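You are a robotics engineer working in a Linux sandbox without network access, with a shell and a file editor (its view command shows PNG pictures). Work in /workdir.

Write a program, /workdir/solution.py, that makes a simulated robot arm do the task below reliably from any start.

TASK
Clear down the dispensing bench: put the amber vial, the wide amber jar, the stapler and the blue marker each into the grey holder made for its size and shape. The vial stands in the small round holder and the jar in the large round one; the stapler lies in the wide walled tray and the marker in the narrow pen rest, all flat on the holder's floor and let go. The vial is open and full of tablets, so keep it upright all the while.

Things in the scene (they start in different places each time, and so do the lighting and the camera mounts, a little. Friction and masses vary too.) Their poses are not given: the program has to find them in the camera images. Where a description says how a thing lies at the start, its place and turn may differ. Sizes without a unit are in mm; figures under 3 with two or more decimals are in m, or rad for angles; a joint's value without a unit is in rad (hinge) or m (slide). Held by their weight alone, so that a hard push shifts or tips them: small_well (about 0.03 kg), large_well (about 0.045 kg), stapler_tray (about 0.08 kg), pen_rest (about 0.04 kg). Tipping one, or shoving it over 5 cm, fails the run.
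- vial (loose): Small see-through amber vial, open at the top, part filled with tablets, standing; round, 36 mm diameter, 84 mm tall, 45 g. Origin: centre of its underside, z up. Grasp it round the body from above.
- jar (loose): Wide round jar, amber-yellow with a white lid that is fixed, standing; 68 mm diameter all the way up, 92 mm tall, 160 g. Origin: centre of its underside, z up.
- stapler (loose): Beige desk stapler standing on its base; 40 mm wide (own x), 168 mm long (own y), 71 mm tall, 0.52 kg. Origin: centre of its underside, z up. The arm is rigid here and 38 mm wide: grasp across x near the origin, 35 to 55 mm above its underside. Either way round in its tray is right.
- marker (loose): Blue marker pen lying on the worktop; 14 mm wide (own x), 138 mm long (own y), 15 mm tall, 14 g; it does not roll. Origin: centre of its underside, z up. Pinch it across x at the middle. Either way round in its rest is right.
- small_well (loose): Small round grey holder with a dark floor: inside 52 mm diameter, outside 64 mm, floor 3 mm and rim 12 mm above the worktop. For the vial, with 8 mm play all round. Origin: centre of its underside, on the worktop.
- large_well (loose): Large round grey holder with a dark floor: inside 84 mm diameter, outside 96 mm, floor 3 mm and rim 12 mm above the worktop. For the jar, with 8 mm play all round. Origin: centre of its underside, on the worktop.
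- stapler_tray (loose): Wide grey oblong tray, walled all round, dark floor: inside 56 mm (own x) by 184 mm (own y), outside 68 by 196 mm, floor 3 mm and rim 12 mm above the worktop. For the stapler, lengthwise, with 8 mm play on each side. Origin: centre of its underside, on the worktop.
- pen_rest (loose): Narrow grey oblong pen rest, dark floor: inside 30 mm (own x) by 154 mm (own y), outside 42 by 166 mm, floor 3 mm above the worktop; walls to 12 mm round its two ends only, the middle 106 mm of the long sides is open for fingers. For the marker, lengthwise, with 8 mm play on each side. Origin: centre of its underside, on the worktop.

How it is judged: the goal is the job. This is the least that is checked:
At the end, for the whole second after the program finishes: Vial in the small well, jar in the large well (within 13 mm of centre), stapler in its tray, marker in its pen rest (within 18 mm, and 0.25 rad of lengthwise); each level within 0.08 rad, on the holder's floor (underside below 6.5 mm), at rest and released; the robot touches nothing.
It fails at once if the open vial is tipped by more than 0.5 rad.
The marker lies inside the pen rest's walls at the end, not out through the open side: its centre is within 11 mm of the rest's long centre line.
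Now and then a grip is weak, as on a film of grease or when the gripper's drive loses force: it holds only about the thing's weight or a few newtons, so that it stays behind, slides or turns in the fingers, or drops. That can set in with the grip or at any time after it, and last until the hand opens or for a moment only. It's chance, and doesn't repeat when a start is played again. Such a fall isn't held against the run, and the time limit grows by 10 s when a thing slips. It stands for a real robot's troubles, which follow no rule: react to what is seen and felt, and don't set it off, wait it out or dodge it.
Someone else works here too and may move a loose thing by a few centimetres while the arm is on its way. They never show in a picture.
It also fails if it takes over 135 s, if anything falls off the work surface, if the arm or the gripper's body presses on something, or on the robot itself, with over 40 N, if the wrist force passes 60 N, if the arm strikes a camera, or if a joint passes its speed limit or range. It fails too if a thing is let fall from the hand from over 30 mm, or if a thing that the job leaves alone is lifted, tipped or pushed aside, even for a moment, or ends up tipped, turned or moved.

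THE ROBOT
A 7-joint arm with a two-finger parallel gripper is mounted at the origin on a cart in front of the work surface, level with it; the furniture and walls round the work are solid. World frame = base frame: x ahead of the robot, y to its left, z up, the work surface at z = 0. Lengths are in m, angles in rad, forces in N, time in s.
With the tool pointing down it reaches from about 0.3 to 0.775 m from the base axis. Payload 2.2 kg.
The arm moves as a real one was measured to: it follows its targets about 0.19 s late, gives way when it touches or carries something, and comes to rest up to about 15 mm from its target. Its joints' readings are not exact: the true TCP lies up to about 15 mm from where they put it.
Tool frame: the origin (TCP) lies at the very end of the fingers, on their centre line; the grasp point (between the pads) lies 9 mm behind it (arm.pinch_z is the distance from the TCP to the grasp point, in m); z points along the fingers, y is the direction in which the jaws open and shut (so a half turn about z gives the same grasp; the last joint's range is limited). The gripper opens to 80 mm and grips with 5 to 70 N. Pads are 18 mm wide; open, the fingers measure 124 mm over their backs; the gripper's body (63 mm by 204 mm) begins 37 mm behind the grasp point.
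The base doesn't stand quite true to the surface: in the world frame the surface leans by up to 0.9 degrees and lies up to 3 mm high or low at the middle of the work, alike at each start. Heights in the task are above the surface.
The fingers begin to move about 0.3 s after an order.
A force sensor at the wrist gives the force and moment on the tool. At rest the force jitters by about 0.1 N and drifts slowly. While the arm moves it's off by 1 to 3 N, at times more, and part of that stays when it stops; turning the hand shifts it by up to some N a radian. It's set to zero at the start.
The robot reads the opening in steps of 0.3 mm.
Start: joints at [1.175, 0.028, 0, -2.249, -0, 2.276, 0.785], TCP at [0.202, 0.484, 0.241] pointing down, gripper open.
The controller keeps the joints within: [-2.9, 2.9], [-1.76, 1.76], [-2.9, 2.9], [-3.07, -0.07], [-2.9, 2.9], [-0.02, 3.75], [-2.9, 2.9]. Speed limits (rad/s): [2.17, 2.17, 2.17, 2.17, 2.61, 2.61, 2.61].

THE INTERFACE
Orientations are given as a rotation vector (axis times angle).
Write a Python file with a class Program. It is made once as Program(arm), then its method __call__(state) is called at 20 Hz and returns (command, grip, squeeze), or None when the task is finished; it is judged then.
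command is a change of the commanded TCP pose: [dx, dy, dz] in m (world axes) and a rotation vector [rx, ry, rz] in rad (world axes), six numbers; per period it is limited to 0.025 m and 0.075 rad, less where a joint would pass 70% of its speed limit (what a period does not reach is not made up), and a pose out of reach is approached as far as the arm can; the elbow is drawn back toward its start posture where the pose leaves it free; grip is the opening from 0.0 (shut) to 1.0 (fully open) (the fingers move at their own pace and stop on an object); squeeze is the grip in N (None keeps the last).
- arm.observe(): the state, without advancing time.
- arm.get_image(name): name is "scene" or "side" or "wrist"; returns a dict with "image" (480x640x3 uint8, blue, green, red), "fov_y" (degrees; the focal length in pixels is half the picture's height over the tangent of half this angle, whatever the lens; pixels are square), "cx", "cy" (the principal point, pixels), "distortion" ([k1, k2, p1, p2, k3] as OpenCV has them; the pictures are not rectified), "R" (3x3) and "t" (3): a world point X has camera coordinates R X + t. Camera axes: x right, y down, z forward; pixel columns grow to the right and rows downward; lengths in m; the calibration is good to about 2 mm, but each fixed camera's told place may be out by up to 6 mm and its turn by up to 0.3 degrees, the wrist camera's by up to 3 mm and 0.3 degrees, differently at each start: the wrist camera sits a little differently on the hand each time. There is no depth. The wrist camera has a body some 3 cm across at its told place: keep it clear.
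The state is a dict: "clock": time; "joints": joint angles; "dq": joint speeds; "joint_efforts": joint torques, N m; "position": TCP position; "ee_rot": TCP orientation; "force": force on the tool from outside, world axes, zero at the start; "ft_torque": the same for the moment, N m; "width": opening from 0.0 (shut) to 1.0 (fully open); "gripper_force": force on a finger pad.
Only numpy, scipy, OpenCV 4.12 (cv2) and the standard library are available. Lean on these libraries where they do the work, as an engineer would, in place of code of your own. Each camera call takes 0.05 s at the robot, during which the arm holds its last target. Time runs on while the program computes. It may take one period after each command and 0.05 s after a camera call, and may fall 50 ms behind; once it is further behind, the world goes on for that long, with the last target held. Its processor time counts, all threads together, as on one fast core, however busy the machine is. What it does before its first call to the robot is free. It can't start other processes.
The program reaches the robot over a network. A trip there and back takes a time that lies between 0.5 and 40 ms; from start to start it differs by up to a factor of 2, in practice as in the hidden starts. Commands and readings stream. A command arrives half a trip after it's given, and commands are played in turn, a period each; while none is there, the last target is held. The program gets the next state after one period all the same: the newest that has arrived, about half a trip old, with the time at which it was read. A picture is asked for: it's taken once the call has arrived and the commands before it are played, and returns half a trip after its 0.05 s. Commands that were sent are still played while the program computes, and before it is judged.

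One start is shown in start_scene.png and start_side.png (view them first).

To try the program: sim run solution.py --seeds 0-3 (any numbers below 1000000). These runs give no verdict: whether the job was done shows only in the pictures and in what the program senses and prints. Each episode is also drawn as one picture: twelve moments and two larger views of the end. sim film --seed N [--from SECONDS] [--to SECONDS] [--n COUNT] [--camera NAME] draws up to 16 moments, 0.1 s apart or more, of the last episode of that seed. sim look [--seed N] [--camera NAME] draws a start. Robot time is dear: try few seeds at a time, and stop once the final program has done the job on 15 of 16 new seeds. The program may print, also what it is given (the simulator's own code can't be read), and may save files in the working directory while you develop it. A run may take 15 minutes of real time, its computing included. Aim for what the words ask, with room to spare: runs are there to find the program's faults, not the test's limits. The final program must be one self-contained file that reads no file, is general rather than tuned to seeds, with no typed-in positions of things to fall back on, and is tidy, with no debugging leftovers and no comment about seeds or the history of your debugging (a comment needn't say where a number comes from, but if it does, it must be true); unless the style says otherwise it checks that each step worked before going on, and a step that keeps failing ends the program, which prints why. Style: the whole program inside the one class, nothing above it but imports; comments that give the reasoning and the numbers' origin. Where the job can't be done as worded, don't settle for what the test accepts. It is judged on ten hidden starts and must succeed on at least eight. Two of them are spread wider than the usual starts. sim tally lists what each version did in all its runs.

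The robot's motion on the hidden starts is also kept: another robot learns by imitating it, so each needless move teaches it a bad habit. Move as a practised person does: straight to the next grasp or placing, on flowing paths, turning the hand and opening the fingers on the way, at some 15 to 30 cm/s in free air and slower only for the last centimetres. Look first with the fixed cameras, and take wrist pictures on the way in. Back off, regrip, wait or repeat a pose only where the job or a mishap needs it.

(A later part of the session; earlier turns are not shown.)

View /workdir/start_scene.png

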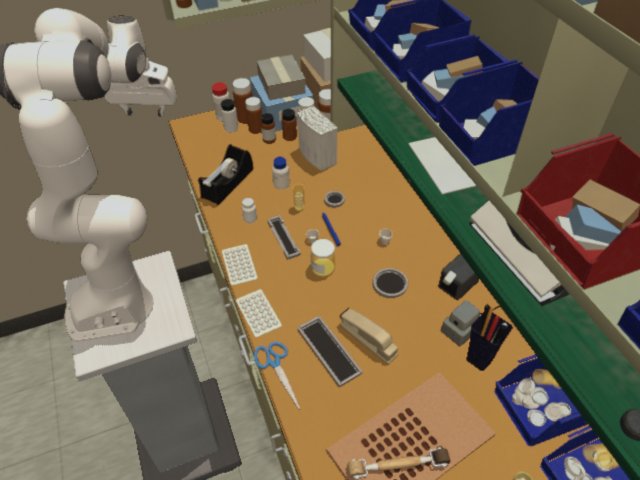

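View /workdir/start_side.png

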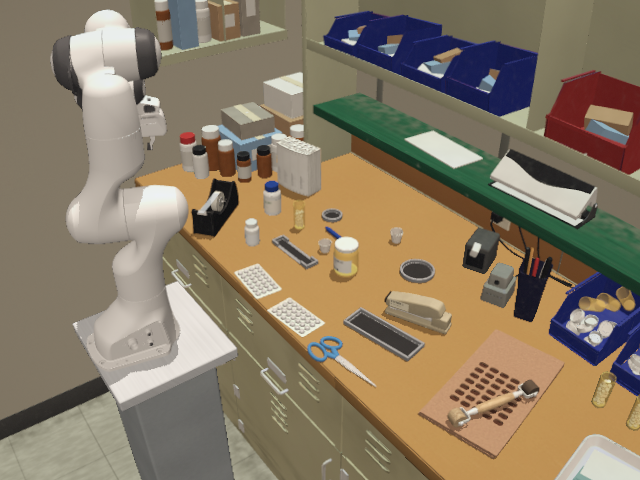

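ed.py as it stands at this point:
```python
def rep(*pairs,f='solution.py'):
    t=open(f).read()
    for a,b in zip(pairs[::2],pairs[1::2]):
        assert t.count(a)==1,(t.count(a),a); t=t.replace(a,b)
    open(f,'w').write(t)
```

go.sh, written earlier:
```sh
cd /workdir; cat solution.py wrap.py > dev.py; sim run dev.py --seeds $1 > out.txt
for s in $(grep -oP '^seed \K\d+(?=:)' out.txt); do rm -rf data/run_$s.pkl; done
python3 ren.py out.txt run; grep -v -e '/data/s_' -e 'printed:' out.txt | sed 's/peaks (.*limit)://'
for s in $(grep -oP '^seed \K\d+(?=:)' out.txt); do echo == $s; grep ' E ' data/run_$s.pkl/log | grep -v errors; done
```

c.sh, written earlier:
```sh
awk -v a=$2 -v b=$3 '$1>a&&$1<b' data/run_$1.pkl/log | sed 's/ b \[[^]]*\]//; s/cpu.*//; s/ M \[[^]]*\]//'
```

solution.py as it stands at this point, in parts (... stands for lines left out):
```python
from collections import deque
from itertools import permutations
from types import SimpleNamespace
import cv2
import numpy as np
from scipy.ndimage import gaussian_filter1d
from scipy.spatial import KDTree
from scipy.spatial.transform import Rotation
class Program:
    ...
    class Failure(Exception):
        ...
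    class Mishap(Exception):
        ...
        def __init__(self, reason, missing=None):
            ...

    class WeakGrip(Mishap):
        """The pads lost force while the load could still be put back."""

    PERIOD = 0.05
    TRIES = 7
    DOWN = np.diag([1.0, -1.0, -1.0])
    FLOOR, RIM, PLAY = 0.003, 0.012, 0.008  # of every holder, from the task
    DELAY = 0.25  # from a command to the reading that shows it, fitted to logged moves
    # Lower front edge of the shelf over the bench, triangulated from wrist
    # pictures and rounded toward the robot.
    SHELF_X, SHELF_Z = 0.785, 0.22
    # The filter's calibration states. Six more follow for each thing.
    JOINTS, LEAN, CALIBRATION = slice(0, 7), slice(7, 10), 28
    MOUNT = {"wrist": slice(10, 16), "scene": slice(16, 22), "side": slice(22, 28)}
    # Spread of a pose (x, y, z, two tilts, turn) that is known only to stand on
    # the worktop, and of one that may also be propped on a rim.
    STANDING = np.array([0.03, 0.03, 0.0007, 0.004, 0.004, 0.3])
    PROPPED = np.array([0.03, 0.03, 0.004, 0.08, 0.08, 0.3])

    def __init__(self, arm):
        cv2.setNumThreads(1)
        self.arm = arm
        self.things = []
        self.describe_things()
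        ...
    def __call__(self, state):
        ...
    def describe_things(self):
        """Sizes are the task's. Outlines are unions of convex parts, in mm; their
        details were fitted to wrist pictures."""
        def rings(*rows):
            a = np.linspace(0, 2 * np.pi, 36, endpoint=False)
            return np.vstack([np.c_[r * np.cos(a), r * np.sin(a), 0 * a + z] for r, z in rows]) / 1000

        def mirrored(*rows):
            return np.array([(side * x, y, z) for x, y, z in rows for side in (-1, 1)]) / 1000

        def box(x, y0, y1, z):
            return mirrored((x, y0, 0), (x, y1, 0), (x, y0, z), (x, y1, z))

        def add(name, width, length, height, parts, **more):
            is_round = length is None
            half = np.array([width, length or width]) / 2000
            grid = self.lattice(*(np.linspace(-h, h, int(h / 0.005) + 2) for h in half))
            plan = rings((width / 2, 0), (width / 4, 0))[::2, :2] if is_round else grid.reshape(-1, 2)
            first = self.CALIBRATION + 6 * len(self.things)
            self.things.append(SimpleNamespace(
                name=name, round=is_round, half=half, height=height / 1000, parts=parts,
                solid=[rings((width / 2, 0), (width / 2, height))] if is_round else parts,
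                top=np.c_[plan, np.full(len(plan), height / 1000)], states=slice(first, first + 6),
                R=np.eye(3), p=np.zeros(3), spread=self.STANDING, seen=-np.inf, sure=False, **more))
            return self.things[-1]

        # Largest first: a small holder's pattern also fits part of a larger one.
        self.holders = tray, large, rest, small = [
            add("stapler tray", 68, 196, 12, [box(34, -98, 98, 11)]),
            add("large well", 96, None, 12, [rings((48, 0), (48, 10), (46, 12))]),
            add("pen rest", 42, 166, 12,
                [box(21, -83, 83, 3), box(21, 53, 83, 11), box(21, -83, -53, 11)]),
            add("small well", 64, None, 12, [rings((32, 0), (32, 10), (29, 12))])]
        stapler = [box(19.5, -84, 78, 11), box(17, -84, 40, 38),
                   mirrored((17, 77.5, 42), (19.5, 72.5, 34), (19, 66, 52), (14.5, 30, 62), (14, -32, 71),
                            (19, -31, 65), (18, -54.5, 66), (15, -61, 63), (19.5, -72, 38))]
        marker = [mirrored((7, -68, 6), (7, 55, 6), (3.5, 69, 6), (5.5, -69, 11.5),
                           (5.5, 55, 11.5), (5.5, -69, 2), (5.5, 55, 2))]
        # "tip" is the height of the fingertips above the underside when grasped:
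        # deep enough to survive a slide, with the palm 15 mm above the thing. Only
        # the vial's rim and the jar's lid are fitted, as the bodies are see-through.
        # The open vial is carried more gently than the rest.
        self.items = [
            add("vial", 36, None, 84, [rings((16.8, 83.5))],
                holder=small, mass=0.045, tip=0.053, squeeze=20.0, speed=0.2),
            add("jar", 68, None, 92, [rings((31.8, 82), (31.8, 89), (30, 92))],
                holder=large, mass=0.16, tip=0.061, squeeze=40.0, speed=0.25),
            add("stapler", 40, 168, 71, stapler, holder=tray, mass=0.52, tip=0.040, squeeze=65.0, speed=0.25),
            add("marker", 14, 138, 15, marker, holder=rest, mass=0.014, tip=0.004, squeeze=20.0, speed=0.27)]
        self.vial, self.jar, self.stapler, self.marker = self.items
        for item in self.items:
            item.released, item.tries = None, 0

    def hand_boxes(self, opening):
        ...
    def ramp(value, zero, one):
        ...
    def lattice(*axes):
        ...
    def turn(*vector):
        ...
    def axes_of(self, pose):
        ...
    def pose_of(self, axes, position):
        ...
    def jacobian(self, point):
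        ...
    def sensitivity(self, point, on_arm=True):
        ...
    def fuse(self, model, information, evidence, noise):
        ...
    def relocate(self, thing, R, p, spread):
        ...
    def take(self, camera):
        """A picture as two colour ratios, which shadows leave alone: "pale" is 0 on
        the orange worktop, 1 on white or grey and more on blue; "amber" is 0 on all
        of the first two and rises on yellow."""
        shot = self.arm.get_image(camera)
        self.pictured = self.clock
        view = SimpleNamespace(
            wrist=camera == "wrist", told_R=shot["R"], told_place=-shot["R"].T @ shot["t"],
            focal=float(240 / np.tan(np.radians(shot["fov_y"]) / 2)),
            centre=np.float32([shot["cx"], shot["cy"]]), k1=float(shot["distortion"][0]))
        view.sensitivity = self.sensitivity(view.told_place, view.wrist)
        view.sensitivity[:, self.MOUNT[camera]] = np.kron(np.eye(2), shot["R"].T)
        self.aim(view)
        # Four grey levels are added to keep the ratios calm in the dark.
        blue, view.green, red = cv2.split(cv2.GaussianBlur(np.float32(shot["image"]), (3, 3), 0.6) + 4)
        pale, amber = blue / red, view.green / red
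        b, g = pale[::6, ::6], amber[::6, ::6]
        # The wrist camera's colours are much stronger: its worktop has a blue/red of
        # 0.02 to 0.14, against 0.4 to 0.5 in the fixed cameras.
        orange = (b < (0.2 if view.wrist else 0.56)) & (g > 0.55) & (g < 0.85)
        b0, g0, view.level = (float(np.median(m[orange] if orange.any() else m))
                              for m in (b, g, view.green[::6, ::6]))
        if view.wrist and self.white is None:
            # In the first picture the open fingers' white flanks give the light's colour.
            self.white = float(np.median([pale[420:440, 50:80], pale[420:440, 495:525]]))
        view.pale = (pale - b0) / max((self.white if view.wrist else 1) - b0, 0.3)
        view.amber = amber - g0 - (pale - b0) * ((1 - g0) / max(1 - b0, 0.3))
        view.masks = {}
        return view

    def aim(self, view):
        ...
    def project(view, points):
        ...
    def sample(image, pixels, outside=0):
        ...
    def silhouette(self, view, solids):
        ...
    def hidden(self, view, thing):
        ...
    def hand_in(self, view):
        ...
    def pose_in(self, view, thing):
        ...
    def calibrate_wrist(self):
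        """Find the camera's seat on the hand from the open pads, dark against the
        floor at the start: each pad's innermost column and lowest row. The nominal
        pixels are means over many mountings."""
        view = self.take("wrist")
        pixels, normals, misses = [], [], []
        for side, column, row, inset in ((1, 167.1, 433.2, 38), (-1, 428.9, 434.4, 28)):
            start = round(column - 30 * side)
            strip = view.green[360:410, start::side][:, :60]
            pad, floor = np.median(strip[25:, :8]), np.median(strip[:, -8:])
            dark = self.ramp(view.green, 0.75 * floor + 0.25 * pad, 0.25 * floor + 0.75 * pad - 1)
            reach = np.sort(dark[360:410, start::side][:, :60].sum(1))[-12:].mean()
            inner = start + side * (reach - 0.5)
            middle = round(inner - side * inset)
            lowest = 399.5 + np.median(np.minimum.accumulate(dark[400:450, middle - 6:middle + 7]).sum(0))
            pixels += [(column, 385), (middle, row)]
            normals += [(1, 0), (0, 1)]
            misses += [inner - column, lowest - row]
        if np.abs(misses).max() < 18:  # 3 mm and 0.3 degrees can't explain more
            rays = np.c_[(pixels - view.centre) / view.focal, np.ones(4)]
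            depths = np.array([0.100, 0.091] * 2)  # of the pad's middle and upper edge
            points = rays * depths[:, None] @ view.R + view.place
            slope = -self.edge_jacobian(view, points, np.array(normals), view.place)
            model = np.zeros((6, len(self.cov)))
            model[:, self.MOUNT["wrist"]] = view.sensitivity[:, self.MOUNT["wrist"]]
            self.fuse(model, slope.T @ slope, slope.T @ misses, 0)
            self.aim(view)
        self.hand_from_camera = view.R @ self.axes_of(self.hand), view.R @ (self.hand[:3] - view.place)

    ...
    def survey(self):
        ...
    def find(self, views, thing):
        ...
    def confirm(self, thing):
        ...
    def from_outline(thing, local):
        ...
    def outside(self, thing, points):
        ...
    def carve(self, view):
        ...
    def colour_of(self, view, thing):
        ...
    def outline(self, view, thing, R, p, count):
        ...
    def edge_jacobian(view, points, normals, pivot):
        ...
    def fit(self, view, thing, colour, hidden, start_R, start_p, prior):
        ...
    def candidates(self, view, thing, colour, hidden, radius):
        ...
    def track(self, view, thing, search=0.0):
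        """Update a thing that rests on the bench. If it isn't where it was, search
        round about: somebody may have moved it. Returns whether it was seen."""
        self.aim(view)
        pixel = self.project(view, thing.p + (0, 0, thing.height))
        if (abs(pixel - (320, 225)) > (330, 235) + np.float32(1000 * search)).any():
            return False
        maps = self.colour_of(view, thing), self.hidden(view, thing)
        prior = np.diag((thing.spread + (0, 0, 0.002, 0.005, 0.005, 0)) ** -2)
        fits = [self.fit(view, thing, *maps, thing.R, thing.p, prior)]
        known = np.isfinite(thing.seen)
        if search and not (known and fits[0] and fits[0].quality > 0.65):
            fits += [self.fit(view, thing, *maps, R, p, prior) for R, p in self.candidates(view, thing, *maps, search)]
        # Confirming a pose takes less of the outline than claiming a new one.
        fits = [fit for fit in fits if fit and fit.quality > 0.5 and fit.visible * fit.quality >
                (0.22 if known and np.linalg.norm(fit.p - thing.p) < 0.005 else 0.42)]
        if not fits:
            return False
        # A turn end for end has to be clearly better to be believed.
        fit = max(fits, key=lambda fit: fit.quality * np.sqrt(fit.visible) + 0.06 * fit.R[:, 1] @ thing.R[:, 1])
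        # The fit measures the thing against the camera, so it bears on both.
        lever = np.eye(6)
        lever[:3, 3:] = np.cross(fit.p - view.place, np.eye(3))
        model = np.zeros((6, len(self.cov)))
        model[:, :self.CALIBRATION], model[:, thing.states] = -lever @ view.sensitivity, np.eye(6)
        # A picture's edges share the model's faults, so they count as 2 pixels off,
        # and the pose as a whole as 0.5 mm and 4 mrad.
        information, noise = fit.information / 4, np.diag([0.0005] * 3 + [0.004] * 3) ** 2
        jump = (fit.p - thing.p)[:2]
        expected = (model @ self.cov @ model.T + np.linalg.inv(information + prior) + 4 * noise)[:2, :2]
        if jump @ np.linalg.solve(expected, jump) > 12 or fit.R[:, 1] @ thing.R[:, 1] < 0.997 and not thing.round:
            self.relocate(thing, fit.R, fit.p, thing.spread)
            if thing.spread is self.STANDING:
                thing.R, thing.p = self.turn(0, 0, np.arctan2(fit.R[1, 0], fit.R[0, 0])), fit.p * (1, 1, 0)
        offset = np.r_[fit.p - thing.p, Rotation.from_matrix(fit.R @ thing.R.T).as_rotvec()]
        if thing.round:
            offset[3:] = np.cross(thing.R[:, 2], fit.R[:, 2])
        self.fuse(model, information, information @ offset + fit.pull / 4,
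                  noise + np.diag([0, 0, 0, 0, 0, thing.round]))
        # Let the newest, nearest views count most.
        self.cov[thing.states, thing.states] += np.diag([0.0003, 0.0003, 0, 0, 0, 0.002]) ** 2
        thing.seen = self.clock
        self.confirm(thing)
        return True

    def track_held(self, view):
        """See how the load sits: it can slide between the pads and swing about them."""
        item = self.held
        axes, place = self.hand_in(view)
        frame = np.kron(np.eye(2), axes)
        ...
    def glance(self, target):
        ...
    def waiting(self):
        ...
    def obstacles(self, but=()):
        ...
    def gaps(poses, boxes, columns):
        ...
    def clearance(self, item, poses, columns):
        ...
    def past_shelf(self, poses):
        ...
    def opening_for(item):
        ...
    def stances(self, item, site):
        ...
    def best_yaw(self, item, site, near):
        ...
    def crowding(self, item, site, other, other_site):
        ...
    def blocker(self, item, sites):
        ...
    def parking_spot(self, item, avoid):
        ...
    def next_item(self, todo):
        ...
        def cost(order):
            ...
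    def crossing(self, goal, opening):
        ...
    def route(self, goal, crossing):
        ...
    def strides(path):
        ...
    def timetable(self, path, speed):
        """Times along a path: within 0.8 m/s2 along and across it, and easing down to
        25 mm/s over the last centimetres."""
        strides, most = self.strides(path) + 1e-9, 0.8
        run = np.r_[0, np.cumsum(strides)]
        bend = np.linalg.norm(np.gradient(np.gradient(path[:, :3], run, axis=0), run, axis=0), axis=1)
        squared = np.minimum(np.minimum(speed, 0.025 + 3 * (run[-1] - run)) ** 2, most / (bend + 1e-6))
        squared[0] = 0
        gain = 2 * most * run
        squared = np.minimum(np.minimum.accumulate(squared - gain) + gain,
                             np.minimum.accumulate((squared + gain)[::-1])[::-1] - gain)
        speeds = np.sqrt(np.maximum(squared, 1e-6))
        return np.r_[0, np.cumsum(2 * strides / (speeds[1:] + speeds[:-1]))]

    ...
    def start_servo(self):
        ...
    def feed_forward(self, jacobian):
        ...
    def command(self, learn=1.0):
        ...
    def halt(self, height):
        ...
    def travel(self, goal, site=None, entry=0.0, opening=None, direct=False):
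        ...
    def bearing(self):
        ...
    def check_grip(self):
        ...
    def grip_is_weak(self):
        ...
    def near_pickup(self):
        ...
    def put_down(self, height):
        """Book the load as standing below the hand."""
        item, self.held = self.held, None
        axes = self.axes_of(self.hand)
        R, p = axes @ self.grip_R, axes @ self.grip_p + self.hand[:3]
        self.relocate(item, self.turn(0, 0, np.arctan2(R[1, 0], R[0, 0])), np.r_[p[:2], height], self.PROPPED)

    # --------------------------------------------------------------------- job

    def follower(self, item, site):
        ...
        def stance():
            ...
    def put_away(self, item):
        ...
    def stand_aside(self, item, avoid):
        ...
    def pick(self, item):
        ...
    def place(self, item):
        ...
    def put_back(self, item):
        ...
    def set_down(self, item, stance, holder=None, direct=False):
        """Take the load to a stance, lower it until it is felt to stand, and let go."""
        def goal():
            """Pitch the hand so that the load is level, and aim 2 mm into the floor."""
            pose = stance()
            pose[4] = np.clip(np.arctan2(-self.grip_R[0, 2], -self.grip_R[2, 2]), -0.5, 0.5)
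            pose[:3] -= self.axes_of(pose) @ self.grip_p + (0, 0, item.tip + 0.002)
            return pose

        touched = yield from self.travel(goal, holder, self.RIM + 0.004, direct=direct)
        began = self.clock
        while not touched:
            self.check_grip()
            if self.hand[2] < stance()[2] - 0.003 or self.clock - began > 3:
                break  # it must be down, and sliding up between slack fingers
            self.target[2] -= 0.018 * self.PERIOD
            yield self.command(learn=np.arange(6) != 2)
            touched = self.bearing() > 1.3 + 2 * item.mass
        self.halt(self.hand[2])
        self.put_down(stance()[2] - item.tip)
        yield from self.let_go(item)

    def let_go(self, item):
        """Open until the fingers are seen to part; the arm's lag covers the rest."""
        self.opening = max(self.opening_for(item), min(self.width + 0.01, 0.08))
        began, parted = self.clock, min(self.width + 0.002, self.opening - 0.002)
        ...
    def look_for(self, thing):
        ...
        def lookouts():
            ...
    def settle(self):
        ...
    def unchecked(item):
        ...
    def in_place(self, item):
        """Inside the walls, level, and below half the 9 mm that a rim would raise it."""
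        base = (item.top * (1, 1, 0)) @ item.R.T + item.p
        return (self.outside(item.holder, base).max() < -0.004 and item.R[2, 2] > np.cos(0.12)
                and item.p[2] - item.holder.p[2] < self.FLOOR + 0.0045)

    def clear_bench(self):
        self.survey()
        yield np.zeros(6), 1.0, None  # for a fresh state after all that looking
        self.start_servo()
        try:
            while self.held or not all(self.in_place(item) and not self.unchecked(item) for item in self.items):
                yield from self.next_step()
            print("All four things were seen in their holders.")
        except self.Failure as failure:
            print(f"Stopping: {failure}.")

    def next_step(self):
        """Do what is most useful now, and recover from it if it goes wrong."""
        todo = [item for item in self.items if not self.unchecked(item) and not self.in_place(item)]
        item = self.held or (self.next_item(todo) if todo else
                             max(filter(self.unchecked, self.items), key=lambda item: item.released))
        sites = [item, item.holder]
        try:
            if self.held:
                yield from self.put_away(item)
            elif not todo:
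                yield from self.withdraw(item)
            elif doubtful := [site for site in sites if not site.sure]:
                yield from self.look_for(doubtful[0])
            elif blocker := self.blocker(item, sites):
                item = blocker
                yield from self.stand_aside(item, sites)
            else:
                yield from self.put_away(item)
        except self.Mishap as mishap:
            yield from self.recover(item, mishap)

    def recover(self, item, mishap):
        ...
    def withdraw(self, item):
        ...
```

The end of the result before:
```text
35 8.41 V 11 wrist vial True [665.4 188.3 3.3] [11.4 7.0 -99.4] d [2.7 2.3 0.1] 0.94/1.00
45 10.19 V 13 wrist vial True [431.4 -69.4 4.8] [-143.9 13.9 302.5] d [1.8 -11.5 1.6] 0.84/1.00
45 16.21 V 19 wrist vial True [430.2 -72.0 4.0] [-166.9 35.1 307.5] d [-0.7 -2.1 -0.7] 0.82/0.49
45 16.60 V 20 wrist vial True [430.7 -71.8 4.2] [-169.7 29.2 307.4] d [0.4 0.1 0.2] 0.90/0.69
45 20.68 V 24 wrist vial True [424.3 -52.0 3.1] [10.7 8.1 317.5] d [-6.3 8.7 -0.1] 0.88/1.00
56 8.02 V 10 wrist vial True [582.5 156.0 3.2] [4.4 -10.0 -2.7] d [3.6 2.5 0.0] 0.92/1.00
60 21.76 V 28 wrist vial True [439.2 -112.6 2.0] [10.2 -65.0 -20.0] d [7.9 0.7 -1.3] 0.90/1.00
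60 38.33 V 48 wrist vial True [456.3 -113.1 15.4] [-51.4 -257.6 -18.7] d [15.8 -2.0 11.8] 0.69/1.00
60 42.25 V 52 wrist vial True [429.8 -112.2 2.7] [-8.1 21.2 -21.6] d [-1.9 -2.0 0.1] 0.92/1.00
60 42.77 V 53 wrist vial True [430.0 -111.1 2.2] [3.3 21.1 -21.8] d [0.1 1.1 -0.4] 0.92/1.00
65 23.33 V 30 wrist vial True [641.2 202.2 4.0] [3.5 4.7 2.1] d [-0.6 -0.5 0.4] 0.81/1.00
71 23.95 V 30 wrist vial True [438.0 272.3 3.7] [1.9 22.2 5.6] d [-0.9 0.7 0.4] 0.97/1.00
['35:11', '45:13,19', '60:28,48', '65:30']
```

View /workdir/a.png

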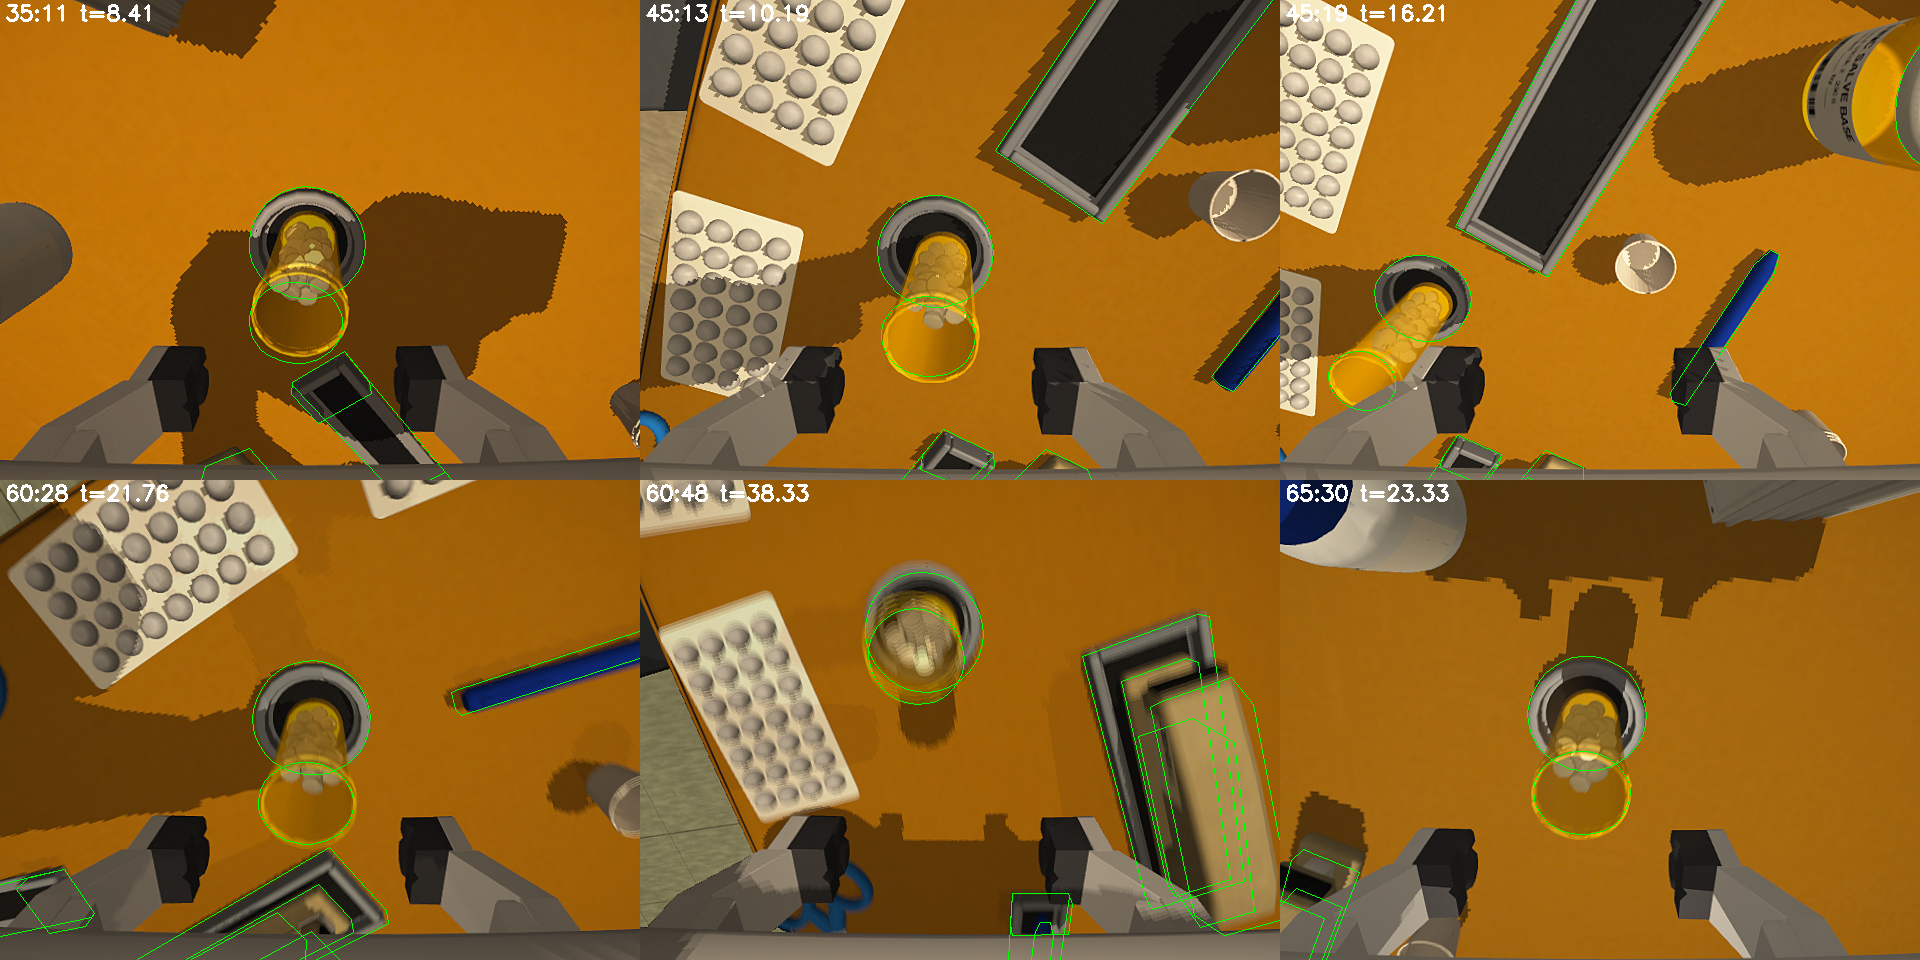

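```bash
cd /workdir && bash c.sh 60 24.2 26.0; echo; bash c.sh 60 28.35 29.3; echo; bash c.sh 60 32.35 33
```

```bash
cd /workdir && bash c.sh 45 7.6 9.7
```

```text
24.23 T [466.2 33.7 5.0 1411.0 4.6 0.1] tg [466.7 35.0 2.3 1408.9] dr [0.2 0.7 -1.5 -0.6] F [0.3 0.3 0.1] w 35.2/0 g 0.0 
24.28 T [466.2 33.7 5.0 1410.2 4.4 0.2] tg [466.7 35.0 2.3 1408.9] dr [0.2 0.7 -1.4 -0.1] F [0.2 0.4 0.1] w 31.9/0 g 0.0 
24.33 T [466.2 33.7 5.0 1409.4 4.2 0.2] tg [466.7 35.0 2.3 1408.9] dr [0.2 0.7 -1.4 0.3] F [-0.0 0.5 -0.2] w 27.7/0 g 0.0 
24.38 T [466.2 33.7 5.0 1408.7 4.0 0.3] tg [466.7 35.0 2.3 1408.9] dr [0.2 0.8 -1.4 0.6] F [0.3 0.4 -0.1] w 22.9/0 g 0.0 
24.43 T [466.3 33.6 5.0 1408.0 3.9 0.3] tg [466.7 35.0 2.3 1408.9] dr [0.2 0.8 -1.5 0.9] F [0.4 0.4 -0.3] w 17.9/0 g 0.0 
24.48 T [466.2 33.6 5.0 1407.4 3.7 0.3] tg [466.7 35.0 2.3 1408.9] dr [0.3 0.9 -1.8 1.4] F [0.2 0.2 -0.3] w 14.1/0 g 20.0 
24.53 e place marker
24.53 T [466.3 33.6 5.0 1406.9 3.6 0.3] tg [466.7 35.0 3.7 1408.9] dr [0.3 1.1 -2.1 1.9] F [0.2 0.5 -0.0] w 14.1/0 g 19.9 
24.58 T [466.2 33.6 5.0 1406.4 3.5 0.4] tg [466.7 35.0 6.4 1408.9] dr [0.3 1.0 -1.9 2.0] F [0.2 0.4 0.1] w 14.1/0 g 19.9 
24.63 T [466.3 33.6 5.0 1406.0 3.4 0.4] tg [466.7 35.0 11.4 1408.9] dr [0.3 0.9 -1.6 2.0] F [0.2 0.2 -0.3] w 14.1/0 g 19.9 
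24.68 E MISHAP the grip on the marker is weak
24.68 e put_back marker
24.68 T [466.3 33.6 5.0 1405.7 3.3 0.4] tg [466.7 35.0 11.4 1408.9] dr [0.2 0.8 -1.1 2.0] F [0.1 0.5 -0.1] w 14.3/0 g 10.5 
24.73 T [466.4 33.7 5.2 1405.2 2.9 0.1] tg [466.7 35.0 11.4 1408.9] dr [0.1 0.6 -0.3 2.2] F [0.1 0.5 -0.7] w 14.3/0 g 7.7 
24.78 T [466.9 34.1 6.1 1404.4 1.9 -1.4] tg [466.7 35.0 11.4 1408.9] dr [-0.4 0.2 -0.1 2.8] F [0.2 0.3 -1.1] w 14.3/0 g 7.5 
24.83 T [467.7 34.7 7.6 1404.0 0.5 -4.1] tg [466.7 35.0 11.4 1408.9] dr [-1.1 -0.2 -0.1 3.0] F [0.5 0.6 0.9] w 14.3/0 g 7.4 
24.88 T [468.1 35.3 8.4 1403.9 -0.5 -5.4] tg [466.7 35.0 11.4 1408.9] dr [-1.2 -0.6 1.1 2.8] F [0.8 0.4 0.2] w 14.3/0 g 7.4 
24.93 H 32 [1.5 0.0 6.7] [-5.5 -0.0] ('[1.1 0.2 8.6]', '[-1.1 0.1]') 0.92/0.50
24.93 T [468.1 35.7 8.4 1403.9 -1.0 -5.3] tg [466.6 34.8 10.3 1408.9] dr [-0.9 -0.7 1.8 2.7] F [0.2 0.3 -0.9] w 14.3/0 g 7.4 
25.06 T [468.1 36.1 8.4 1403.9 -1.5 -5.2] tg [466.6 34.5 8.4 1408.9] dr [-0.9 -0.8 2.7 3.3] F [0.1 0.4 -0.5] w 14.3/0 g 7.4 
25.11 T [468.1 36.1 8.4 1403.8 -1.5 -5.2] tg [466.5 34.2 6.5 1408.9] dr [-0.8 -0.7 2.0 3.1] F [0.5 0.4 -0.3] w 14.3/0 g 7.4 
25.16 T [468.0 36.1 8.3 1403.8 -1.5 -5.1] tg [466.5 33.9 4.9 1408.8] dr [-0.7 -0.6 1.5 2.9] F [0.4 0.4 -0.3] w 14.3/0 g 7.4 
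25.21 T [467.7 36.1 7.9 1403.8 -1.3 -4.2] tg [466.4 33.6 3.5 1408.8] dr [-0.5 -0.6 1.2 2.7] F [0.7 0.5 0.1] w 14.3/0 g 7.4 
25.26 T [467.2 36.0 7.1 1403.8 -0.9 -2.5] tg [466.4 33.6 3.0 1408.8] dr [0.0 -0.8 1.1 2.6] F [0.4 0.3 -0.5] w 14.3/0 g 7.4 
25.31 e arrived False
25.31 T [466.7 36.0 6.0 1403.8 -0.5 -0.5] tg [466.4 33.6 2.1 1408.8] dr [0.4 -0.9 0.9 2.6] F [0.1 0.5 -0.6] w 14.3/0 g 7.4 
25.36 T [466.2 36.0 5.0 1403.9 -0.1 1.3] tg [466.4 33.6 1.2 1408.8] dr [0.6 -1.1 0.9 2.5] F [0.2 0.4 -0.2] w 14.3/0 g 7.4 
25.41 T [466.0 35.9 4.2 1404.3 0.1 2.3] tg [466.4 33.6 0.3 1408.8] dr [0.5 -1.2 0.5 2.2] F [0.4 0.1 0.0] w 14.3/0 g 7.4 
25.46 T [466.0 35.9 3.9 1404.7 0.2 2.8] tg [466.4 33.6 -0.6 1408.8] dr [0.3 -1.3 -0.1 1.9] F [0.1 0.3 0.3] w 14.3/0 g 7.4 
25.51 T [466.0 35.9 3.5 1404.9 0.3 3.0] tg [466.4 33.6 -1.5 1408.8] dr [0.2 -1.3 -0.6 1.9] F [-0.0 0.2 0.3] w 14.3/0 g 7.4 
25.56 T [466.1 35.9 3.1 1405.0 0.3 2.9] tg [466.4 33.6 -2.4 1408.8] dr [0.1 -1.3 -1.1 1.9] F [0.0 0.3 0.4] w 14.3/0 g 7.4 
25.61 T [466.1 35.8 2.5 1405.0 0.2 2.6] tg [466.4 33.6 -3.3 1408.8] dr [0.1 -1.2 -1.4 2.0] F [0.3 0.6 0.6] w 14.3/0 g 7.4 
25.66 T [466.1 35.7 1.9 1405.0 0.3 2.2] tg [466.4 33.6 -4.2 1408.8] dr [0.1 -1.0 -1.5 2.1] F [0.2 0.6 0.7] w 14.3/0 g 7.4 
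25.71 T [466.2 35.4 1.1 1404.8 0.4 1.9] tg [466.4 33.6 -5.1 1408.8] dr [0.1 -0.8 -1.7 2.3] F [0.2 0.7 0.6] w 14.3/0 g 7.4 
25.76 T [466.2 35.1 0.2 1404.5 0.5 1.5] tg [466.4 33.6 -6.0 1408.8] dr [0.1 -0.6 -1.7 2.5] F [0.4 0.5 0.4] w 14.3/0 g 7.4 
25.81 T [466.2 34.7 -0.7 1404.2 0.7 1.3] tg [466.4 33.6 -6.9 1408.8] dr [0.1 -0.3 -1.7 2.7] F [0.1 0.3 0.4] w 14.3/0 g 7.4 
25.86 e let_go marker
25.86 T [466.7 34.4 -1.2 1403.9 0.6 -0.4] tg [466.4 33.6 -1.2 1408.8] dr [-0.3 -0.2 -2.1 2.8] F [0.5 0.3 2.8] w 14.3/36 g 6.5 
25.91 T [467.2 34.0 -1.2 1403.6 0.6 -1.6] tg [466.4 33.6 -1.2 1408.8] dr [-0.9 -0.0 -3.0 3.6] F [0.1 0.2 5.2] w 14.3/36 g 9.1 
25.96 T [467.7 33.8 -1.1 1403.4 0.6 -2.6] tg [466.4 33.6 -1.2 1408.8] dr [-1.4 0.1 -3.4 4.3] F [0.3 0.1 3.8] w 14.3/36 g 7.8 

28.40 T [467.7 34.5 1.9 1402.9 3.8 0.5] tg [468.1 35.7 0.9 1399.9] dr [0.2 0.6 -0.5 -1.2] F [0.2 0.3 0.1] w 27.7/0 g 0.0 
28.45 T [467.7 34.6 1.9 1402.4 3.5 0.6] tg [468.1 35.7 0.9 1399.9] dr [0.2 0.5 -0.5 -1.0] F [0.1 0.3 -0.1] w 22.9/0 g 0.0 
28.50 T [467.7 34.8 1.9 1402.0 3.2 0.7] tg [468.1 35.7 0.9 1399.9] dr [0.2 0.4 -0.5 -0.8] F [0.3 0.4 0.2] w 17.9/0 g 0.0 
28.55 T [467.7 35.0 1.9 1401.6 2.9 0.7] tg [468.1 35.7 0.9 1399.9] dr [0.3 0.3 -0.7 -0.8] F [0.6 0.5 -0.3] w 14.1/0 g 20.0 
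28.60 e place marker
28.60 T [467.7 35.1 2.0 1401.2 2.6 0.8] tg [468.1 35.7 2.4 1399.9] dr [0.3 0.3 -0.8 -0.7] F [0.3 0.6 -0.2] w 14.1/0 g 20.0 
28.65 T [467.7 35.3 2.0 1400.9 2.3 0.8] tg [468.1 35.7 5.0 1399.9] dr [0.3 0.2 -0.7 -0.6] F [0.3 0.7 0.0] w 14.1/0 g 20.0 
28.70 T [467.6 35.4 2.0 1400.7 2.2 0.9] tg [468.1 35.7 10.1 1399.9] dr [0.3 0.1 -0.5 -0.4] F [0.4 0.4 -0.1] w 14.1/0 g 20.0 
28.75 E MISHAP the grip on the marker is weak
28.75 e put_back marker
28.75 T [467.7 35.5 2.0 1400.5 2.0 0.8] tg [468.1 35.7 10.1 1399.9] dr [0.2 0.1 -0.1 -0.3] F [0.1 0.3 -0.5] w 14.3/0 g 11.2 
28.80 T [467.9 35.6 2.4 1400.2 1.6 0.0] tg [468.1 35.7 10.1 1399.9] dr [-0.1 -0.0 0.3 0.0] F [-0.3 0.1 -0.4] w 14.3/0 g 4.3 
28.85 T [468.6 35.8 3.8 1399.8 0.7 -1.9] tg [468.1 35.7 10.1 1399.9] dr [-0.7 -0.2 0.1 0.4] F [0.0 0.2 -1.2] w 14.3/0 g 3.8 
28.90 T [469.5 36.2 5.9 1399.3 -0.4 -4.6] tg [468.1 35.7 10.1 1399.9] dr [-1.4 -0.5 -0.3 0.6] F [-0.1 0.4 0.7] w 14.3/0 g 3.7 
28.95 T [470.4 36.5 7.3 1399.1 -1.5 -7.3] tg [468.1 35.7 10.1 1399.9] dr [-2.0 -0.7 0.5 0.7] F [0.4 0.5 0.4] w 14.3/0 g 3.7 
29.00 H 36 [0.6 0.0 5.0] [13.8 -0.0] ('[0.7 0.1 5.2]', '[3.6 0.1]') 0.92/0.49
29.00 T [470.7 36.7 7.7 1398.9 -2.0 -8.1] tg [468.1 35.6 8.9 1399.9] dr [-1.8 -0.8 1.1 0.7] F [0.3 0.4 -0.0] w 14.3/0 g 3.7 
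29.13 T [470.6 36.8 7.6 1398.5 -2.1 -7.8] tg [468.1 35.5 6.8 1399.9] dr [-1.6 -0.8 2.3 1.0] F [0.2 0.1 -0.5] w 14.3/0 g 3.7 
29.18 T [470.5 36.8 7.6 1398.4 -2.1 -7.7] tg [468.0 35.4 4.7 1399.9] dr [-1.4 -0.7 1.7 1.0] F [0.2 0.0 -0.4] w 14.3/0 g 3.7 
29.23 T [470.4 36.8 7.5 1398.1 -2.2 -7.6] tg [468.0 35.3 2.9 1399.9] dr [-1.2 -0.6 1.2 1.2] F [0.3 0.1 -0.5] w 14.3/0 g 3.7 
29.28 T [470.2 36.8 7.1 1397.4 -2.2 -6.7] tg [468.0 35.2 1.4 1399.9] dr [-0.9 -0.6 0.9 1.7] F [0.3 -0.2 -0.2] w 14.3/0 g 3.7 

32.38 T [468.0 37.2 2.2 1392.0 0.2 1.5] tg [468.6 37.1 0.6 1390.6] dr [0.3 -0.0 -0.8 -0.8] F [0.1 0.1 -0.3] w 27.7/0 g 0.0 
32.42 T [468.0 37.1 2.2 1392.0 0.3 1.4] tg [468.6 37.1 0.6 1390.6] dr [0.3 0.0 -0.8 -0.8] F [0.1 0.2 -0.3] w 22.9/0 g 0.0 
32.48 T [468.1 37.1 2.2 1392.0 0.4 1.3] tg [468.6 37.1 0.6 1390.6] dr [0.3 0.0 -0.8 -0.7] F [0.2 0.2 -0.0] w 17.9/0 g 0.0 
32.52 T [468.1 37.1 2.2 1391.9 0.5 1.3] tg [468.6 37.1 0.6 1390.6] dr [0.4 0.1 -1.0 -0.9] F [0.2 0.2 -0.2] w 14.1/0 g 20.0 
32.58 e place marker
32.58 T [468.1 37.0 2.2 1391.9 0.7 1.3] tg [468.6 37.1 2.1 1390.6] dr [0.4 0.1 -1.2 -1.0] F [0.3 0.3 -0.3] w 14.1/0 g 20.0 
32.62 T [468.1 37.0 2.2 1391.9 0.8 1.2] tg [468.6 37.1 4.7 1390.6] dr [0.4 0.0 -1.1 -0.9] F [0.3 0.3 0.0] w 14.1/0 g 20.0 
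32.67 T [468.1 37.0 2.2 1391.9 0.8 1.2] tg [468.6 37.1 9.8 1390.6] dr [0.4 0.0 -0.9 -0.9] F [0.1 0.2 -0.2] w 14.1/0 g 20.0 
32.73 T [468.1 37.1 2.2 1392.0 0.9 1.2] tg [468.6 37.0 16.8 1390.6] dr [0.3 0.0 -0.4 -0.8] F [0.1 0.3 -0.5] w 14.1/0 g 20.0 
32.77 T [468.3 37.1 2.6 1392.1 0.7 0.5] tg [468.6 36.7 25.9 1390.6] dr [0.0 -0.0 0.1 -0.8] F [-0.2 0.2 -0.7] w 14.1/0 g 20.0 
32.83 T [469.0 37.2 3.8 1392.1 0.2 -1.5] tg [468.6 35.3 36.1 1390.6] dr [-0.6 -0.1 0.7 -0.8] F [0.3 0.4 -1.5] w 14.1/0 g 20.0 
32.88 T [469.6 37.2 6.6 1392.1 -0.1 -2.6] tg [468.5 32.2 45.1 1390.7] dr [-1.0 -0.2 0.9 -0.8] F [0.5 -0.0 -1.6] w 14.1/0 g 20.0 
32.92 T [470.2 37.4 11.5 1392.3 -0.1 -2.0] tg [468.4 26.6 54.6 1390.7] dr [-1.3 -0.4 0.9 -0.9] F [-0.2 -0.2 -2.0] w 14.1/0 g 20.0 
32.98 T [470.7 37.5 18.5 1392.4 0.0 -0.5] tg [468.3 19.1 65.1 1390.9] dr [-1.5 -0.9 0.3 -1.1] F [0.3 0.6 -1.7] w 14.1/0 g 20.0
```

```text
7.65 H 10 [-0.9 -0.0 54.7] [1.2 0.0] ('[-1.5 0.1 55.7]', '[-4.0 2.8]') 0.81/0.54
7.65 v 10 wrist stapler tray True [478.1 99.2 -0.0] [1.3 -0.3 -134.5] d [0.6 1.5 -0.0] 0.91/0.74
7.65 V 10 wrist small well True [425.3 -57.9 0.2] [0.9 -0.7 1.3] d [-0.4 -0.7 0.0] 0.98/0.68
7.65 V 10 wrist jar True [583.9 142.1 -0.4] [0.2 0.6 -0.3] d [0.5 0.6 -0.1] 0.99/1.00
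7.65 T [498.3 65.3 164.4 1884.1 -0.5 -10.1] tg [480.3 25.1 142.2 1923.5] dr [1.3 -1.2 -0.1 3.9] F [0.0 0.5 0.4] w 34.2/0 g 20.0 
7.79 T [489.3 40.7 151.3 1896.9 2.6 -12.1] tg [475.7 17.7 137.7 1930.3] dr [1.0 2.8 1.7 9.5] F [0.2 -0.1 -1.4] w 34.2/0 g 20.0 
7.84 T [485.6 33.3 147.1 1900.3 3.1 -10.4] tg [470.9 10.3 133.2 1937.2] dr [1.7 4.3 2.5 10.8] F [-0.4 -0.5 -0.8] w 34.2/0 g 20.0 
7.89 T [482.6 27.8 144.0 1902.9 3.2 -8.7] tg [466.1 3.0 128.7 1944.0] dr [2.2 5.1 3.0 11.6] F [0.3 -0.4 -0.5] w 34.2/0 g 20.0 
7.94 T [480.1 23.5 141.3 1908.0 3.6 -8.2] tg [461.3 -4.2 124.1 1950.8] dr [2.0 4.7 3.0 9.9] F [0.2 0.3 0.3] w 34.2/0 g 20.0 
7.99 T [477.3 19.5 138.5 1915.3 3.9 -7.3] tg [456.4 -11.5 119.6 1957.6] dr [1.2 2.6 2.3 7.5] F [0.0 0.6 0.7] w 34.2/0 g 20.0 
8.04 H 11 [-0.9 -0.0 54.7] [1.2 0.0] ('[-1.5 0.1 55.7]', '[-4.0 2.9]') 0.81/0.54
8.04 v 11 wrist stapler tray True [478.4 99.5 0.1] [1.2 -0.4 -134.1] d [0.1 0.1 0.0] 0.93/0.59
8.04 V 11 wrist small well True [425.9 -57.6 0.2] [1.3 -0.9 0.7] d [-0.1 -0.3 -0.0] 0.98/0.62
8.04 V 11 wrist marker True [633.5 7.2 -0.3] [0.4 -0.0 -0.6] d [13.5 0.2 -0.3] 0.97/1.00 0.97/1.00 0.32/1.00 0.43/1.00 0.08/0.88
8.04 T [474.1 15.1 135.3 1923.4 4.3 -6.8] tg [451.5 -18.8 115.0 1964.4] dr [0.7 1.1 1.9 4.7] F [-0.2 0.8 0.4] w 34.2/0 g 20.0 
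8.19 T [461.7 -2.1 124.2 1947.4 9.1 -6.4] tg [446.6 -26.1 110.4 1971.2] dr [0.8 -0.3 1.3 0.2] F [-0.5 0.0 -0.9] w 34.2/0 g 20.0 
8.24 T [457.4 -8.0 120.7 1951.5 9.2 -4.7] tg [441.8 -33.3 105.8 1978.0] dr [1.5 0.4 1.3 1.7] F [-1.2 -0.7 -1.5] w 34.2/0 g 20.0 
8.29 T [454.1 -12.6 118.2 1954.5 9.1 -3.2] tg [437.0 -40.4 101.2 1984.7] dr [2.2 1.3 1.5 2.4] F [-0.8 0.3 -0.9] w 34.2/0 g 20.0 
8.34 T [451.4 -16.6 116.1 1959.9 9.4 -2.9] tg [432.9 -46.5 96.8 1990.3] dr [2.2 1.2 1.1 0.7] F [0.0 0.7 -0.3] w 34.2/0 g 20.0 
8.39 T [448.4 -20.7 113.7 1966.6 9.3 -2.6] tg [429.8 -51.2 92.0 1994.7] dr [1.3 -0.2 0.0 -0.7] F [-0.7 1.1 0.2] w 34.2/0 g 20.0 
8.44 H 12 [-0.9 -0.0 54.7] [1.2 0.0] ('[-1.4 0.1 55.6]', '[-4.3 2.7]') 0.74/0.54
8.44 v 12 wrist stapler tray True [478.8 99.5 0.1] [0.7 -0.4 -133.2] d [-0.0 0.0 0.0] 0.96/0.53
8.44 V 12 wrist small well True [426.4 -57.6 0.2] [1.4 -0.9 0.4] d [0.0 -0.0 -0.0] 0.98/0.59
8.44 T [445.1 -25.6 110.5 1973.6 8.8 -2.4] tg [427.8 -54.1 86.7 1997.4] dr [0.9 -1.0 -0.4 -2.3] F [-0.1 0.8 0.9] w 34.2/0 g 20.0 
8.59 T [434.4 -42.8 97.1 1989.7 6.8 0.9] tg [426.8 -55.7 81.6 1998.9] dr [0.1 -1.0 1.0 -1.8] F [-0.9 -0.3 -0.6] w 34.2/0 g 20.0 
8.64 T [431.7 -47.4 92.5 1992.0 5.9 3.8] tg [426.3 -56.3 76.9 1999.5] dr [0.2 -0.3 2.0 -0.2] F [-0.6 0.2 -1.3] w 34.2/0 g 20.0 
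8.69 T [429.9 -50.7 88.7 1993.5 5.2 6.7] tg [426.1 -56.7 72.8 1999.8] dr [0.4 0.6 3.2 0.6] F [-0.0 -0.3 -0.9] w 34.2/0 g 20.0 
8.74 T [429.1 -52.8 85.4 1994.5 4.9 8.0] tg [426.0 -56.8 69.3 1999.9] dr [0.0 0.8 3.8 1.1] F [-0.1 0.0 -0.3] w 34.2/0 g 20.0 
8.79 T [428.5 -54.2 81.8 1995.2 4.9 8.6] tg [426.0 -56.9 66.3 1999.9] dr [-0.6 0.3 3.4 1.8] F [-0.1 0.4 0.2] w 34.2/0 g 20.0 
8.84 T [427.9 -55.0 78.0 1995.9 4.8 9.3] tg [426.0 -56.9 63.7 2000.0] dr [-0.5 0.0 3.3 1.7] F [-0.1 0.3 -0.9] w 34.2/0 g 20.0 
8.89 T [427.2 -55.4 74.1 1996.5 4.5 10.1] tg [426.0 -56.9 61.4 2000.0] dr [-0.3 -0.4 3.1 1.5] F [-0.2 0.2 -1.3] w 34.2/0 g 20.0 
8.94 T [426.6 -55.5 70.3 1997.2 3.9 10.8] tg [426.0 -56.9 59.5 2000.0] dr [-0.1 -0.9 2.8 1.2] F [-0.5 0.4 -0.9] w 34.2/0 g 20.0 
8.99 T [426.3 -55.6 67.0 1997.9 3.2 11.4] tg [426.0 -56.9 57.8 2000.0] dr [0.0 -0.9 2.6 0.8] F [-0.6 -0.1 -0.7] w 34.2/0 g 20.0 
9.04 T [426.3 -55.6 64.0 1998.5 2.4 11.7] tg [426.0 -56.9 56.4 2000.0] dr [-0.1 -0.8 2.4 0.3] F [-0.3 -0.1 -0.8] w 34.2/0 g 20.0 
9.09 T [426.4 -55.7 61.5 1999.1 1.7 11.6] tg [426.0 -56.9 55.9 2000.0] dr [-0.3 -0.6 2.1 -0.0] F [-0.4 0.3 -0.7] w 34.2/0 g 20.0 
9.14 e arrived False
9.14 T [427.0 -56.0 59.8 1999.7 1.8 9.9] tg [426.0 -56.9 55.0 2000.0] dr [-0.9 -0.3 1.5 -0.3] F [-4.9 -0.1 20.9] w 34.2/0 g 19.8 
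9.19 T [428.6 -56.5 60.1 1999.9 2.8 5.6] tg [426.0 -56.9 54.1 2000.0] dr [-2.3 0.1 -0.5 -0.2] F [0.1 0.2 0.0] w 34.2/0 g 20.0 
9.24 e let_go vial
9.24 T [429.3 -56.8 60.0 2000.3 2.6 3.2] tg [426.0 -56.9 60.0 2000.0] dr [-2.5 0.3 -2.0 -0.4] F [0.2 0.3 1.0] w 34.2/58 g 20.0 
9.29 T [429.5 -57.1 59.9 2000.6 2.1 1.5] tg [426.0 -56.9 60.0 2000.0] dr [-2.9 0.4 -3.1 -0.6] F [-0.3 0.8 3.9] w 34.2/58 g 20.0 
9.34 T [429.8 -57.2 59.9 2000.8 1.7 -0.2] tg [426.0 -56.9 60.0 2000.0] dr [-3.2 0.4 -3.4 -0.8] F [-0.8 0.4 5.4] w 34.2/58 g 19.9 
9.39 T [429.8 -57.3 59.9 2000.7 1.3 -1.0] tg [426.0 -56.9 60.0 2000.0] dr [-3.5 0.4 -3.6 -0.6] F [-0.6 0.7 4.9] w 34.2/58 g 19.9 
9.44 T [429.9 -57.4 60.0 2000.3 1.3 -1.2] tg [426.0 -56.9 60.0 2000.0] dr [-3.7 0.5 -3.4 -0.3] F [-0.0 0.3 2.0] w 34.2/58 g 20.0 
9.49 T [429.9 -57.4 60.0 2000.3 1.3 -1.2] tg [426.0 -56.9 60.0 2000.0] dr [-3.8 0.5 -1.7 -0.3] F [0.1 0.6 1.9] w 34.2/58 g 20.0 
9.54 T [429.9 -57.4 60.0 2000.3 1.3 -1.2] tg [426.0 -56.9 60.0 2000.0] dr [-3.9 0.5 -1.2 -0.3] F [-0.2 0.4 1.8] w 34.2/58 g 20.0 
9.59 T [429.9 -57.4 60.0 2000.4 1.3 -1.2] tg [426.0 -56.9 60.0 2000.0] dr [-3.9 0.5 -0.6 -0.4] F [-0.3 0.2 1.7] w 34.4/58 g 10.4 
9.64 e pick jar
9.64 T [429.9 -57.3 60.0 2000.5 1.2 -1.2] tg [426.0 -56.9 61.4 2000.0] dr [-3.9 0.4 -0.0 -0.5] F [-0.3 0.3 0.2] w 37.0/58 g 0.0 
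9.69 T [429.8 -57.3 60.0 2000.6 1.0 -1.3] tg [426.0 -56.9 64.1 2000.0] dr [-3.0 0.2 0.0 -0.4] F [-0.3 0.4 0.4] w 41.0/58 g 0.0
```

```bash
cd /workdir && cp solution.py v9.py && python3 - <<'E'
from ed import rep
rep(
'''    FLOOR, RIM, PLAY = 0.003, 0.012, 0.008  # of every holder, from the task''',
'''    FLOOR, RIM = 0.003, 0.012  # heights of every holder, from the task''',
'''    # the worktop, and of one that may also be propped on a rim.
    STANDING = np.array([0.03, 0.03, 0.0007, 0.004, 0.004, 0.3])
''','''    # the worktop, of one that may stand in a holder, and of one that may also be
    # propped on a rim.
    STANDING = np.array([0.03, 0.03, 0.0007, 0.004, 0.004, 0.3])
    UPRIGHT = np.array([0.03, 0.03, 0.002, 0.004, 0.004, 0.3])
''',
'''            item.released, item.tries = None, 0''','''            item.released, item.done, item.tries = None, False, 0''',
'''        self.aim(view)
        # Four grey''','''        self.aim(view)
        # A moving camera may smear its picture, which then lags by some 10 ms.
        view.smear = 0.01 * view.sensitivity[:, self.JOINTS] @ self.state["dq"]
        # Four grey''',
'''        jump = (fit.p - thing.p)[:2]
''','''        noise += np.outer(lever @ view.smear, lever @ view.smear)
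        jump = (fit.p - thing.p)[:2]
''',
'''        thing.seen = self.clock
        self.confirm(thing)
        return True
''','''        thing.seen = self.clock
        self.confirm(thing)
        for item in self.items:
            if item is thing:
                item.done = self.in_place(item)
            elif item.holder is thing and item.done and np.linalg.norm(jump) > 0.015:
                item.done, item.seen = False, -np.inf  # moved with its holder, one hopes
        return True
''',
'''        R, p = axes @ self.grip_R, axes @ self.grip_p + self.hand[:3]
        self.relocate(item, self.turn(0, 0, np.arctan2(R[1, 0], R[0, 0])), np.r_[p[:2], height], self.PROPPED)
''','''        R, p = axes @ self.grip_R, axes @ self.grip_p + self.hand[:3]
        # The vial's rim is too small to show a tilt. Propped up, though, it leans so
        # far that the rim is at least 11 mm off the well's centre, and that shows.
        self.relocate(item, self.turn(0, 0, np.arctan2(R[1, 0], R[0, 0])), np.r_[p[:2], height],
                      self.UPRIGHT if item is self.vial else self.PROPPED)
''',
'''        self.halt(self.hand[2])
        self.put_down(stance()[2] - item.tip)
''','''        self.halt(self.hand[2])
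        if holder and self.hand[2] > goal()[2] + 0.008:
            # Down too soon: either the load has slid, or it stands on the rim.
            self.glance(holder)
            if np.linalg.norm((goal() - self.hand)[:2]) > 0.006:
                raise self.Mishap(f"the {item.name} met the rim of the {holder.name}")
        self.put_down(stance()[2] - item.tip)
''',
'''        """Inside the walls, level, and below half the 9 mm that a rim would raise it."""
        base = (item.top * (1, 1, 0)) @ item.R.T + item.p
        return (self.outside(item.holder, base).max() < -0.004 and item.R[2, 2] > np.cos(0.12)
                and item.p[2] - item.holder.p[2] < self.FLOOR + 0.0045)
''','''        """All of the underside is inside the 6 mm thick walls and below the rim, given
        2 to 3 mm for the error of the fit."""
        base = (item.top * (1, 1, 0)) @ item.R.T + item.p
        return (self.outside(item.holder, base).max() < -0.004
                and base[:, 2].max() - item.holder.p[2] < self.RIM - 0.003)
''',
'''while self.held or not all(self.in_place(item) and not self.unchecked(item) for item in self.items):''',
'''while not all(item.done for item in self.items):''',
'''if not self.unchecked(item) and not self.in_place(item)]''','''if not item.done and not self.unchecked(item)]''',
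'''        25 mm/s over the last''','''        20 mm/s over the last''','0.025 + 3 * (run','0.02 + 3 * (run',
)
E
bash go.sh 100,101,102,103
```

```text
seed 100: ran (30.28 s, 0.86 s of it while the program computed)
   {'wrist_N': 7.97, 'joint_speed': 0.49}
    All four things were seen in their holders.
seed 101: ran (30.39 s, 0.87 s of it while the program computed)
   {'wrist_N': 8.47, 'joint_speed': 0.48}
    All four things were seen in their holders.
seed 102: ran (32.8 s, 0.88 s of it while the program computed)
   {'wrist_N': 7.75, 'joint_speed': 0.47}; upsets: ['vial was moved 26 mm at 2.8 s']
    All four things were seen in their holders.
seed 103: ran (37.29 s, 0.9 s of it while the program computed)
   {'wrist_N': 7.25, 'joint_speed': 0.5}; upsets: ['vial was moved 18 mm at 3.8 s']
    Trying again: the marker slipped out of the fingers.
    All four things were seen in their holders.
seed 100 drawn, picture: /workdir/pics/film_101_100.png
seed 101 drawn, picture: /workdir/pics/film_101_101.png
seed 102 drawn, picture: /workdir/pics/film_101_102.png
seed 103 drawn, picture: /workdir/pics/film_101_103.png
4 run
== 100
8.57 E check vial [1.1 -1.2 6.7] tilt 0.001 yaw 0.000 True
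15.07 E check stapler [2.5 0.9 3.8] tilt 0.012 yaw -0.005 True
22.23 E check marker [0.8 1.1 3.7] tilt 0.014 yaw 0.000 True
28.25 E check jar [1.4 0.8 2.0] tilt 0.001 yaw 0.000 True
28.88 E check jar [0.9 1.0 0.9] tilt 0.006 yaw 0.000 True
== 101
9.22 E check vial [1.9 0.1 2.8] tilt 0.000 yaw 0.000 True
15.01 E check stapler [0.5 0.0 3.2] tilt 0.032 yaw -0.003 True
22.18 E check marker [-0.2 -0.2 4.6] tilt 0.011 yaw -0.000 True
28.36 E check jar [1.0 3.4 3.0] tilt 0.018 yaw 0.000 True
28.99 E check jar [0.9 3.3 3.1] tilt 0.017 yaw 0.000 True
== 102
8.67 E check jar [5.1 2.8 3.1] tilt 0.024 yaw 0.000 True
15.44 E check stapler [-0.9 -2.5 3.6] tilt 0.020 yaw 0.003 True
23.45 E check vial [1.3 -1.2 2.7] tilt 0.000 yaw 0.000 True
30.73 E check marker [0.9 0.1 4.6] tilt 0.008 yaw -0.006 True
31.41 E check marker [1.0 0.1 4.7] tilt 0.011 yaw -0.006 True
== 103
10.58 E check stapler [0.3 -0.5 1.2] tilt 0.015 yaw 0.019 True
16.50 E check vial [3.2 -0.4 3.1] tilt 0.000 yaw 0.000 True
19.56 E MISHAP the grip on the marker is weak
19.94 E MISHAP the marker slipped out of the fingers
27.71 E check marker [1.6 1.4 3.0] tilt 0.031 yaw 0.007 True
35.26 E check jar [3.8 3.0 3.1] tilt 0.024 yaw 0.000 True
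35.89 E check jar [3.8 3.1 3.3] tilt 0.023 yaw 0.000 True
```

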